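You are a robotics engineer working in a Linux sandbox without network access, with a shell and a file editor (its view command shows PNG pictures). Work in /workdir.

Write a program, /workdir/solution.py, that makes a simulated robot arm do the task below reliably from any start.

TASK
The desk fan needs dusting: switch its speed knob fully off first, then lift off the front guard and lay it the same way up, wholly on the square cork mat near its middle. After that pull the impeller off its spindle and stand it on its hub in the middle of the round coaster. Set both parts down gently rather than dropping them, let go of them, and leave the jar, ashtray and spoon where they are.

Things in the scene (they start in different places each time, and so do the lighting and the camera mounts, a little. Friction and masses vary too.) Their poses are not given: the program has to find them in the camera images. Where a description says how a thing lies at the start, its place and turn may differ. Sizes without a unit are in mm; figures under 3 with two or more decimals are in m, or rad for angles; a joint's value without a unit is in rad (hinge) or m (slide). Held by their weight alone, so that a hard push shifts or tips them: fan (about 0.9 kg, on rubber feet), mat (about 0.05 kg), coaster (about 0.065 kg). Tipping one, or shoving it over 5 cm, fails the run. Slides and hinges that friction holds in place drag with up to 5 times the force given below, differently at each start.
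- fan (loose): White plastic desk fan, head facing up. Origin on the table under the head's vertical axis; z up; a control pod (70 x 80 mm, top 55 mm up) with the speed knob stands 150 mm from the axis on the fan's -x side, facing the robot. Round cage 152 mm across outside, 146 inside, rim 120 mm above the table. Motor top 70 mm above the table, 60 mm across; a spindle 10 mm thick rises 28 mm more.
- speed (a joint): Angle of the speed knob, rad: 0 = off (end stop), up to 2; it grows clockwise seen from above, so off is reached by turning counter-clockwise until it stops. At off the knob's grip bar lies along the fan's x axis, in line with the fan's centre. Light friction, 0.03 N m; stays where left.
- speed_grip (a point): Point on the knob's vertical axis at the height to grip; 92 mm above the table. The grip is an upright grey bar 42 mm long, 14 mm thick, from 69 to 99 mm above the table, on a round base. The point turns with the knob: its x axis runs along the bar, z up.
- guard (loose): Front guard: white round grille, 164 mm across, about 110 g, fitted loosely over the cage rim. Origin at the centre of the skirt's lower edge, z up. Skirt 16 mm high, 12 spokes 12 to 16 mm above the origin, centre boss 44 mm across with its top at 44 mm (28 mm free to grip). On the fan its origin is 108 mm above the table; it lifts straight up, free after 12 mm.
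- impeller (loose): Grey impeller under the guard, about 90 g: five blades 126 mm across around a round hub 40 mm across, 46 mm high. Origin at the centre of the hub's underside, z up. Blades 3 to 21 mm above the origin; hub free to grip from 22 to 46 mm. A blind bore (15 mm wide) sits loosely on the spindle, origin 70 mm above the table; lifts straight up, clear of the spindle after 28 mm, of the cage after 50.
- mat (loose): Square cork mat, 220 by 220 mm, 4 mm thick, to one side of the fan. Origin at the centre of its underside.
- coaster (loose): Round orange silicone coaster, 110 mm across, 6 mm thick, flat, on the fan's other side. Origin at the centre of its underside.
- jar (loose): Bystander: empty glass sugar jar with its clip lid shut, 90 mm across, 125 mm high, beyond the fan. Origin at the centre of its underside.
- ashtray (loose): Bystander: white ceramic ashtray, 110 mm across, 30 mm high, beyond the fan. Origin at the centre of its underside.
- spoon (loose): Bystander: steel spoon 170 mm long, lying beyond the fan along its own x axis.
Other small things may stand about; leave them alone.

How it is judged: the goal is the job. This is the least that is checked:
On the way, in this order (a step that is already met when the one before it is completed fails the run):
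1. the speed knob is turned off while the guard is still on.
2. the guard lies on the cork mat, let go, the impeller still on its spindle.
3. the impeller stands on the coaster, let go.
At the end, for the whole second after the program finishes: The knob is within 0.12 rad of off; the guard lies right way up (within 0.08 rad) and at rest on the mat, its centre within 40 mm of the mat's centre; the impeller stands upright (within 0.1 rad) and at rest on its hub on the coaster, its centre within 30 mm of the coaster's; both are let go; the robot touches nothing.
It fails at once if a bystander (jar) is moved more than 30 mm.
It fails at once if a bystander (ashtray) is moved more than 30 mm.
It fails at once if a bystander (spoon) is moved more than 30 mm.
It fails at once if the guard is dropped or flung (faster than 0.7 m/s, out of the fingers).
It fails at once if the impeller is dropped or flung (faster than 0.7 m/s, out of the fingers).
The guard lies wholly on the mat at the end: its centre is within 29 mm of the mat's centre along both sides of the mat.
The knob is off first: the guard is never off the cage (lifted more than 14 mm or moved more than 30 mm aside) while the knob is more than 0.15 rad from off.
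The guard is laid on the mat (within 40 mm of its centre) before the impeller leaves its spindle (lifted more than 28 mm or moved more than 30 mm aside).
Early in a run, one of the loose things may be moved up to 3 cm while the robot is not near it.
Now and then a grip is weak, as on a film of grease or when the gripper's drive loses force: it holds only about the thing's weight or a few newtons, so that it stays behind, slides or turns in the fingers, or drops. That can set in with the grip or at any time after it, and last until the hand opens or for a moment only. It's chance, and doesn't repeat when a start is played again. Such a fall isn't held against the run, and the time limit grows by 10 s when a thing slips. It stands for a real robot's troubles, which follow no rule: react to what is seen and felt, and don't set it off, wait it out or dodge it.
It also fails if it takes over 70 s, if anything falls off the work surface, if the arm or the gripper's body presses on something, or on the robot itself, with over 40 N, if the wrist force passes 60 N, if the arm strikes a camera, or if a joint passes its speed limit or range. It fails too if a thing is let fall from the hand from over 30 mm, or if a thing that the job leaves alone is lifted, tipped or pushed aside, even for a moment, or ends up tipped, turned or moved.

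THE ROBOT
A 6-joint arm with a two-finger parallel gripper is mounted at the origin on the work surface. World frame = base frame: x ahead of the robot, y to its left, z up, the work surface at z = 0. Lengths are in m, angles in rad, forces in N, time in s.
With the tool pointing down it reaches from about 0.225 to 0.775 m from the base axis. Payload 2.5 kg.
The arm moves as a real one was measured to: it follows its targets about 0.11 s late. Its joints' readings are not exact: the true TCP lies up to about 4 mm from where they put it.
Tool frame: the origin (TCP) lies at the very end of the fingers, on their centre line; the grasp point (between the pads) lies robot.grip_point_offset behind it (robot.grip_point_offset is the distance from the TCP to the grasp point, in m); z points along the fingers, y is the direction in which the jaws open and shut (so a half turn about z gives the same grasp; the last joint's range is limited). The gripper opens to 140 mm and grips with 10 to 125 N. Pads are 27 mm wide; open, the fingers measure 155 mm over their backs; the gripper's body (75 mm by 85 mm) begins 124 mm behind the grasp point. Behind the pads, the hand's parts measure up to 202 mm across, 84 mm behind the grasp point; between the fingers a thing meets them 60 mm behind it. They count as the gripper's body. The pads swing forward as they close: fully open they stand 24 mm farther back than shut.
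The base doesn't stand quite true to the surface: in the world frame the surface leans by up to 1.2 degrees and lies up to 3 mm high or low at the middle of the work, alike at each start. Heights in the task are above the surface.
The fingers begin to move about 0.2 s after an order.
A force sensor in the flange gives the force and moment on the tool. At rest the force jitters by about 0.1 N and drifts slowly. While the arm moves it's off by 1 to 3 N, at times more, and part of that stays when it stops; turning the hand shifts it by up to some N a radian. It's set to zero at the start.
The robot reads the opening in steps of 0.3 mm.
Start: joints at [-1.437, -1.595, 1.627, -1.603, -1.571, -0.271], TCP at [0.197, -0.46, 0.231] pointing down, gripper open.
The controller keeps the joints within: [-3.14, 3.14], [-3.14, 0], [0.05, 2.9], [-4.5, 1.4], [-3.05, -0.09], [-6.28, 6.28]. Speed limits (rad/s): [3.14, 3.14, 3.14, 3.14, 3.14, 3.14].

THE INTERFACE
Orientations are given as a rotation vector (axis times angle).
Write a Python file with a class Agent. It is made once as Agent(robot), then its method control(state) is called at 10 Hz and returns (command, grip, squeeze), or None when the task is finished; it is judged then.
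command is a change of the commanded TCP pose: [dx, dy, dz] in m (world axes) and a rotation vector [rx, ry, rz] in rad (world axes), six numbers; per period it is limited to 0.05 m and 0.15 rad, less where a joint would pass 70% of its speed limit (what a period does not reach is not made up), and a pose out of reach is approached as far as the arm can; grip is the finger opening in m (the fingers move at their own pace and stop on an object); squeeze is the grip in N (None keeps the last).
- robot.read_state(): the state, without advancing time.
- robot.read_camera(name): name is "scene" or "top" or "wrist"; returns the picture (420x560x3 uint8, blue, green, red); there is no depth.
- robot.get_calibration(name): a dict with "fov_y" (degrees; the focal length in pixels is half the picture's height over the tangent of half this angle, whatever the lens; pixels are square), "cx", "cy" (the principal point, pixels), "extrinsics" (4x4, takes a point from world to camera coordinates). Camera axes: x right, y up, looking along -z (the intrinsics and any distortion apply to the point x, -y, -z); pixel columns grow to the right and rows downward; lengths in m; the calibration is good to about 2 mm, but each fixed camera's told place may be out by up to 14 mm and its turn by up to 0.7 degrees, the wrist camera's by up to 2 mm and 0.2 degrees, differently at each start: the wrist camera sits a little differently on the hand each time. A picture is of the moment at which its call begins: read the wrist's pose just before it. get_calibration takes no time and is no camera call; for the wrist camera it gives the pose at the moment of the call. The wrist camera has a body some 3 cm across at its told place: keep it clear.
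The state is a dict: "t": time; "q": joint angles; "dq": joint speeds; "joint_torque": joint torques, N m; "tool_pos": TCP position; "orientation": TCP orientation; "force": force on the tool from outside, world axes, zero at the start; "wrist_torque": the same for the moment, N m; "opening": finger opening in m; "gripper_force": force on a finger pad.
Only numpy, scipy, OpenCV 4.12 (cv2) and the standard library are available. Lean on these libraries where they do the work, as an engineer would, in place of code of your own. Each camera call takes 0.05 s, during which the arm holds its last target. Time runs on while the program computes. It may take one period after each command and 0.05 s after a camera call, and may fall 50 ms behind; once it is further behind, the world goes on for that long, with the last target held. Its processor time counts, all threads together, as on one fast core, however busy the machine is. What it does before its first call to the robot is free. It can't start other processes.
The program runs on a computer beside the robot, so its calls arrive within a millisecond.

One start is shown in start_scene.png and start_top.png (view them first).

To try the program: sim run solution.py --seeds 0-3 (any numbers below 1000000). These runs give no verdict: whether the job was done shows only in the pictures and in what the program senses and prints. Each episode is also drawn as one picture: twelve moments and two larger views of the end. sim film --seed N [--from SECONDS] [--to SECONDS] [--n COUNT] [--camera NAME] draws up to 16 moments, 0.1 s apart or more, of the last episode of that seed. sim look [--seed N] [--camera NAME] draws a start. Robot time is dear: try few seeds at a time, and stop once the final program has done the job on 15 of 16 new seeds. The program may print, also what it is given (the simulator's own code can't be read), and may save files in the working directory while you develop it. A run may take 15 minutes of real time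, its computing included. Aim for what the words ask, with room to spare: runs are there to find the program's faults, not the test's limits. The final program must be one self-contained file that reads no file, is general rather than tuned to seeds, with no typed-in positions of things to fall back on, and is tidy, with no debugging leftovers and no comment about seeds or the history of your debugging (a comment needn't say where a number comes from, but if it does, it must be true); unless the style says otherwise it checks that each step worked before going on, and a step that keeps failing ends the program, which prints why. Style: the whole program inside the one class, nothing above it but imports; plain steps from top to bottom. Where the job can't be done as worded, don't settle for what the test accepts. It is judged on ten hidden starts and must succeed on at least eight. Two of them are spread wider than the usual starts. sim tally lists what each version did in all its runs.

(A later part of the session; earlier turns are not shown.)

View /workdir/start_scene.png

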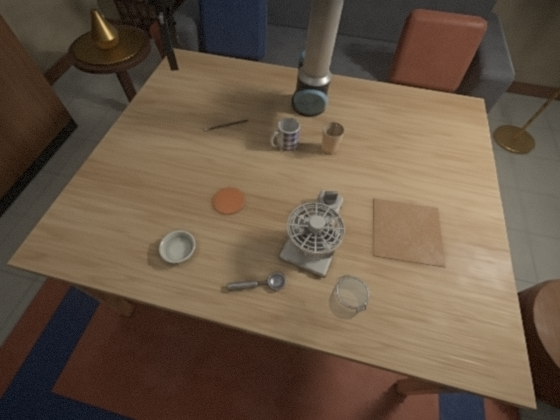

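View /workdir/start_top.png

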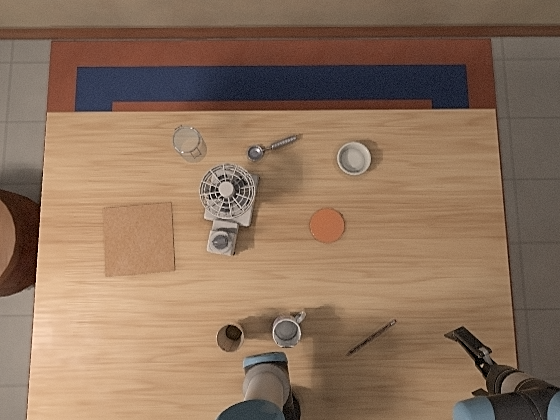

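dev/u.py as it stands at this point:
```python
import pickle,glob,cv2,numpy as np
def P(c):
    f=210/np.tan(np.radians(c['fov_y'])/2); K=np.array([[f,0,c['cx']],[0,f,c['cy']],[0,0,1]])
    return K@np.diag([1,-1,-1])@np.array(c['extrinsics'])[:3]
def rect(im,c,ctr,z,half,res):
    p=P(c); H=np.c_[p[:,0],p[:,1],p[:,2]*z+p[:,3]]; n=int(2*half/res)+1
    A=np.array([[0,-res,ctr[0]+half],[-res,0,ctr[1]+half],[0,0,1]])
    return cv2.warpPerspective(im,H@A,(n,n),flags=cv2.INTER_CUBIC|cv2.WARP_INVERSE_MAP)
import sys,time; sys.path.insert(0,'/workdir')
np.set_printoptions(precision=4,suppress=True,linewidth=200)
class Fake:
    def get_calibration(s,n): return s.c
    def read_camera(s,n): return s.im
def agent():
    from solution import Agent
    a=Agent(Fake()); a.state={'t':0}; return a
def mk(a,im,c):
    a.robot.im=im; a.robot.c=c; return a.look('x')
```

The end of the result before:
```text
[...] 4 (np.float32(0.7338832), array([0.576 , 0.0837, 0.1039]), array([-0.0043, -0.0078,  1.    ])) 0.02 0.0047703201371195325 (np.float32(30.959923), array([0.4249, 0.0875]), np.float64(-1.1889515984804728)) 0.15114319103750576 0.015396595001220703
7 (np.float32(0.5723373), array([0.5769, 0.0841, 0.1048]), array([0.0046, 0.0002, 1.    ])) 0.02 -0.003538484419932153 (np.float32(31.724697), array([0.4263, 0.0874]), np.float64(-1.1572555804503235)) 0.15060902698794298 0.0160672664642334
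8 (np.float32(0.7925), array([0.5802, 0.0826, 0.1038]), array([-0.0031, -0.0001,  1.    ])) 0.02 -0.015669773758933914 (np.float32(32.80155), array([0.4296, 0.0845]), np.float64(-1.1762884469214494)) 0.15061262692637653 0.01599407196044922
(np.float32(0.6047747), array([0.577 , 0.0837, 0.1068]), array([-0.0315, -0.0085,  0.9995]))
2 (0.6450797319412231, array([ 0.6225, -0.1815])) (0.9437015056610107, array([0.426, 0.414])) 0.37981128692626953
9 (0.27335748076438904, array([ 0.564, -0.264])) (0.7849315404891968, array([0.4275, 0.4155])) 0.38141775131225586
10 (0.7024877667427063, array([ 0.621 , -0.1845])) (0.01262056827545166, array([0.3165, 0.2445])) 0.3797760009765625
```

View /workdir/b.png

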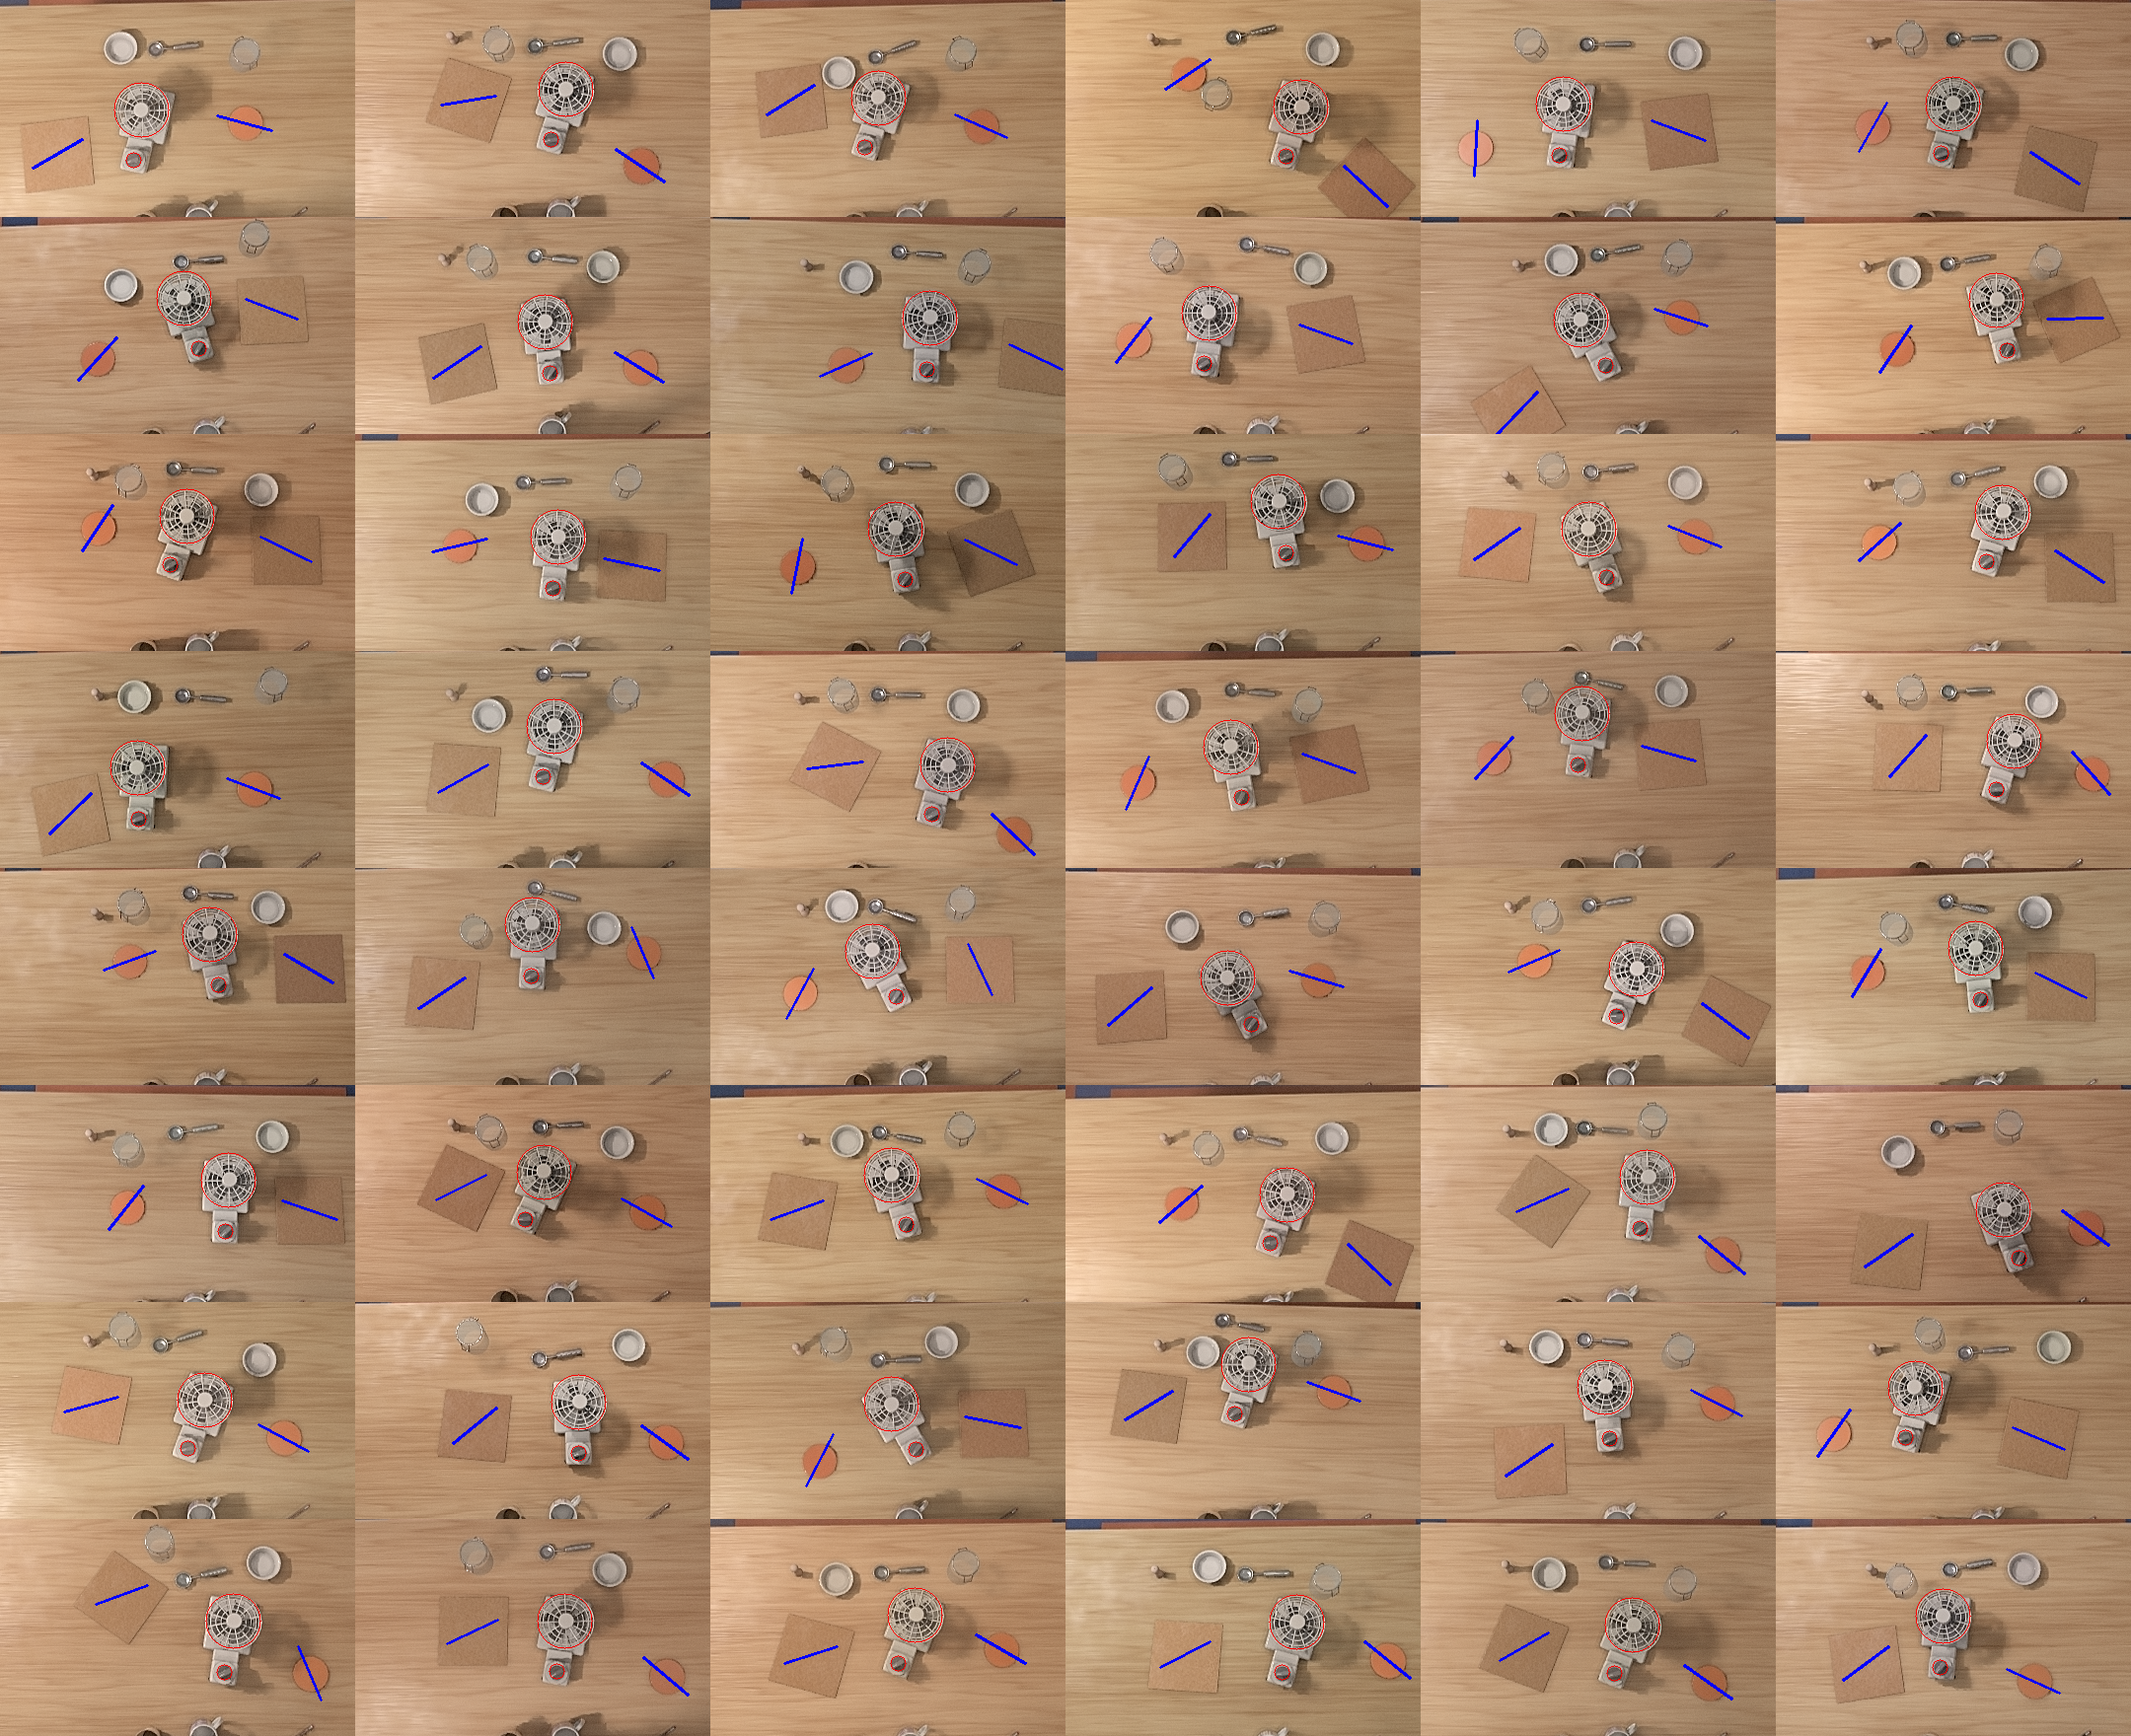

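```bash
cd /workdir; cat > dev/tail.py <<'E'

import pickle, time
_Base = Agent
class _Spy:
    def __init__(s, r): s.r = r; s.shots = []; s.grip_point_offset = r.grip_point_offset
    def read_state(s): return s.r.read_state()
    def get_calibration(s, n): s.c = s.r.get_calibration(n); return s.c
    def read_camera(s, n):
        st = s.r.read_state(); im = s.r.read_camera(n); s.shots.append((n, im, s.c, st)); return im
class Agent(_Base):
    def __init__(s, robot):
        np.set_printoptions(precision=4, suppress=True, linewidth=200)
        super().__init__(_Spy(robot)); s.log = []
    def control(s, st):
        c = super().control(st); s.log.append((st, s.pos.copy(), s.opening))
        if c is None:
            f = '/workdir/dev/log/%d.pkl' % (time.time() * 10 % 1e8); print(f)
            pickle.dump((s.robot.shots, s.log), open(f, 'wb'))
        return c
E
mkdir -p dev/log; cat solution.py dev/tail.py > dev/dbg.py; sim run dev/dbg.py --seeds 1-2
cat > dev/show.py <<'E'
from u import *
ims=[]
for f in sys.argv[1:]:
    for n,im,c,st in pickle.load(open(f,'rb'))[0]:
        im=im.copy(); cv2.putText(im,'%.1f'%st['t'],(5,20),0,.7,(0,255,0),2); ims.append(im)
while len(ims)%4: ims.append(ims[0]*0)
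cv2.imwrite('a.png',np.vstack([np.hstack(ims[i:i+4]) for i in range(0,len(ims),4)]))
E
python3 dev/show.py $(ls dev/log/*|head -1)
```

View /workdir/a.png

```text
seed 1: ran (41.93 s, 0.88 s of it while the program computed)
  peaks (forces smoothed over 0.04 s; joint_speed as a share of its limit): {'wrist_N': 20.35, 'joint_speed': 0.43}
  printed:
      0.0 s  fan [0.618 0.014] 0.4764354531646806 {'mat': array([0.471, 0.273]), 'coaster': array([ 0.564, -0.351])}
      3.3 s  guard 0.76 [ 0.6284 -0.0015  0.104 ] pointer 26.7 [ 0.4961 -0.073 ] arm 0.1504 pod 0.486
      3.3 s  knob is 1.11 rad from off
      6.5 s  grasp 0.0132 18.3 [-1.2975  3.5529 -3.1401]
      9.1 s  drag [0.009 0.018 0.011 0.018 0.01  0.044 0.355] [ 0.2868  3.5601 -0.092 ]
     12.4 s  guard 0.78 [ 0.6286 -0.0012  0.1042] pointer 23.5 [ 0.4969 -0.0712] arm 0.1492 pod 0.487
     12.4 s  knob is -0.01 rad from off
     14.8 s  mat 0.64 [0.471  0.2355] yaw 0.53
     16.7 s  guard 0.83 [ 0.6268 -0.0042  0.104 ] [-0.0055 -0.005   1.    ]
     18.8 s  grasp 0.0427 21.4 [-0.4549 -0.0539 -2.0507]
     23.9 s  touch -0.0003 18.4
     28.5 s  coaster 0.95 [ 0.57   -0.3735] yaw -0.56
     32.4 s  grasp 0.0386 21.0 [-0.0635  0.2634 -2.25  ]
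     38.4 s  touch -0.0007 8.0
     40.6 s  done
    /workdir/dev/log/92215719.pkl
seed 2: ran (41.73 s, 0.88 s of it while the program computed)
  peaks (forces smoothed over 0.04 s; joint_speed as a share of its limit): {'wrist_N': 14.06, 'joint_speed': 0.51}
  printed:
      0.0 s  fan [0.592 0.088] -0.018238207625466574 {'mat': array([ 0.639, -0.183]), 'coaster': array([0.432, 0.396])}
      3.6 s  guard 0.84 [0.578  0.0879 0.1027] pointer 32.8 [0.4269 0.0903] arm 0.1511 pod -0.006
      3.6 s  knob is 1.14 rad from off
      6.8 s  grasp 0.0132 20.2 [-0.5334 -0.8716 -0.839 ]
      9.4 s  drag [0.067 0.056 0.064 0.069 0.076 0.065 0.411] [-3.9616 -4.4279  3.1077]
     12.8 s  guard 0.78 [0.5783 0.0885 0.1039] pointer 27.4 [0.4271 0.0916] arm 0.1513 pod -0.023
     12.8 s  knob is 0.01 rad from off
     14.8 s  mat 0.70 [ 0.6225 -0.1845] yaw -0.28
     16.7 s  guard 0.82 [0.5767 0.0852 0.1036] [-0.0006 -0.0081  1.    ]
     18.9 s  grasp 0.0427 21.5 [-0.9366  0.3895 -1.9644]
     24.0 s  touch -0.0019 9.0
     28.6 s  coaster 0.96 [0.429  0.4155] yaw 1.27
     32.4 s  grasp 0.0386 20.3 [-0.2475 -0.0684 -2.1656]
     38.2 s  touch 0.0002 8.5
     40.4 s  done
    /workdir/dev/log/92215681.pkl
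seed 1 drawn, picture: /workdir/pics/film_5_1.png
seed 2 drawn, picture: /workdir/pics/film_5_2.png
2 run
```

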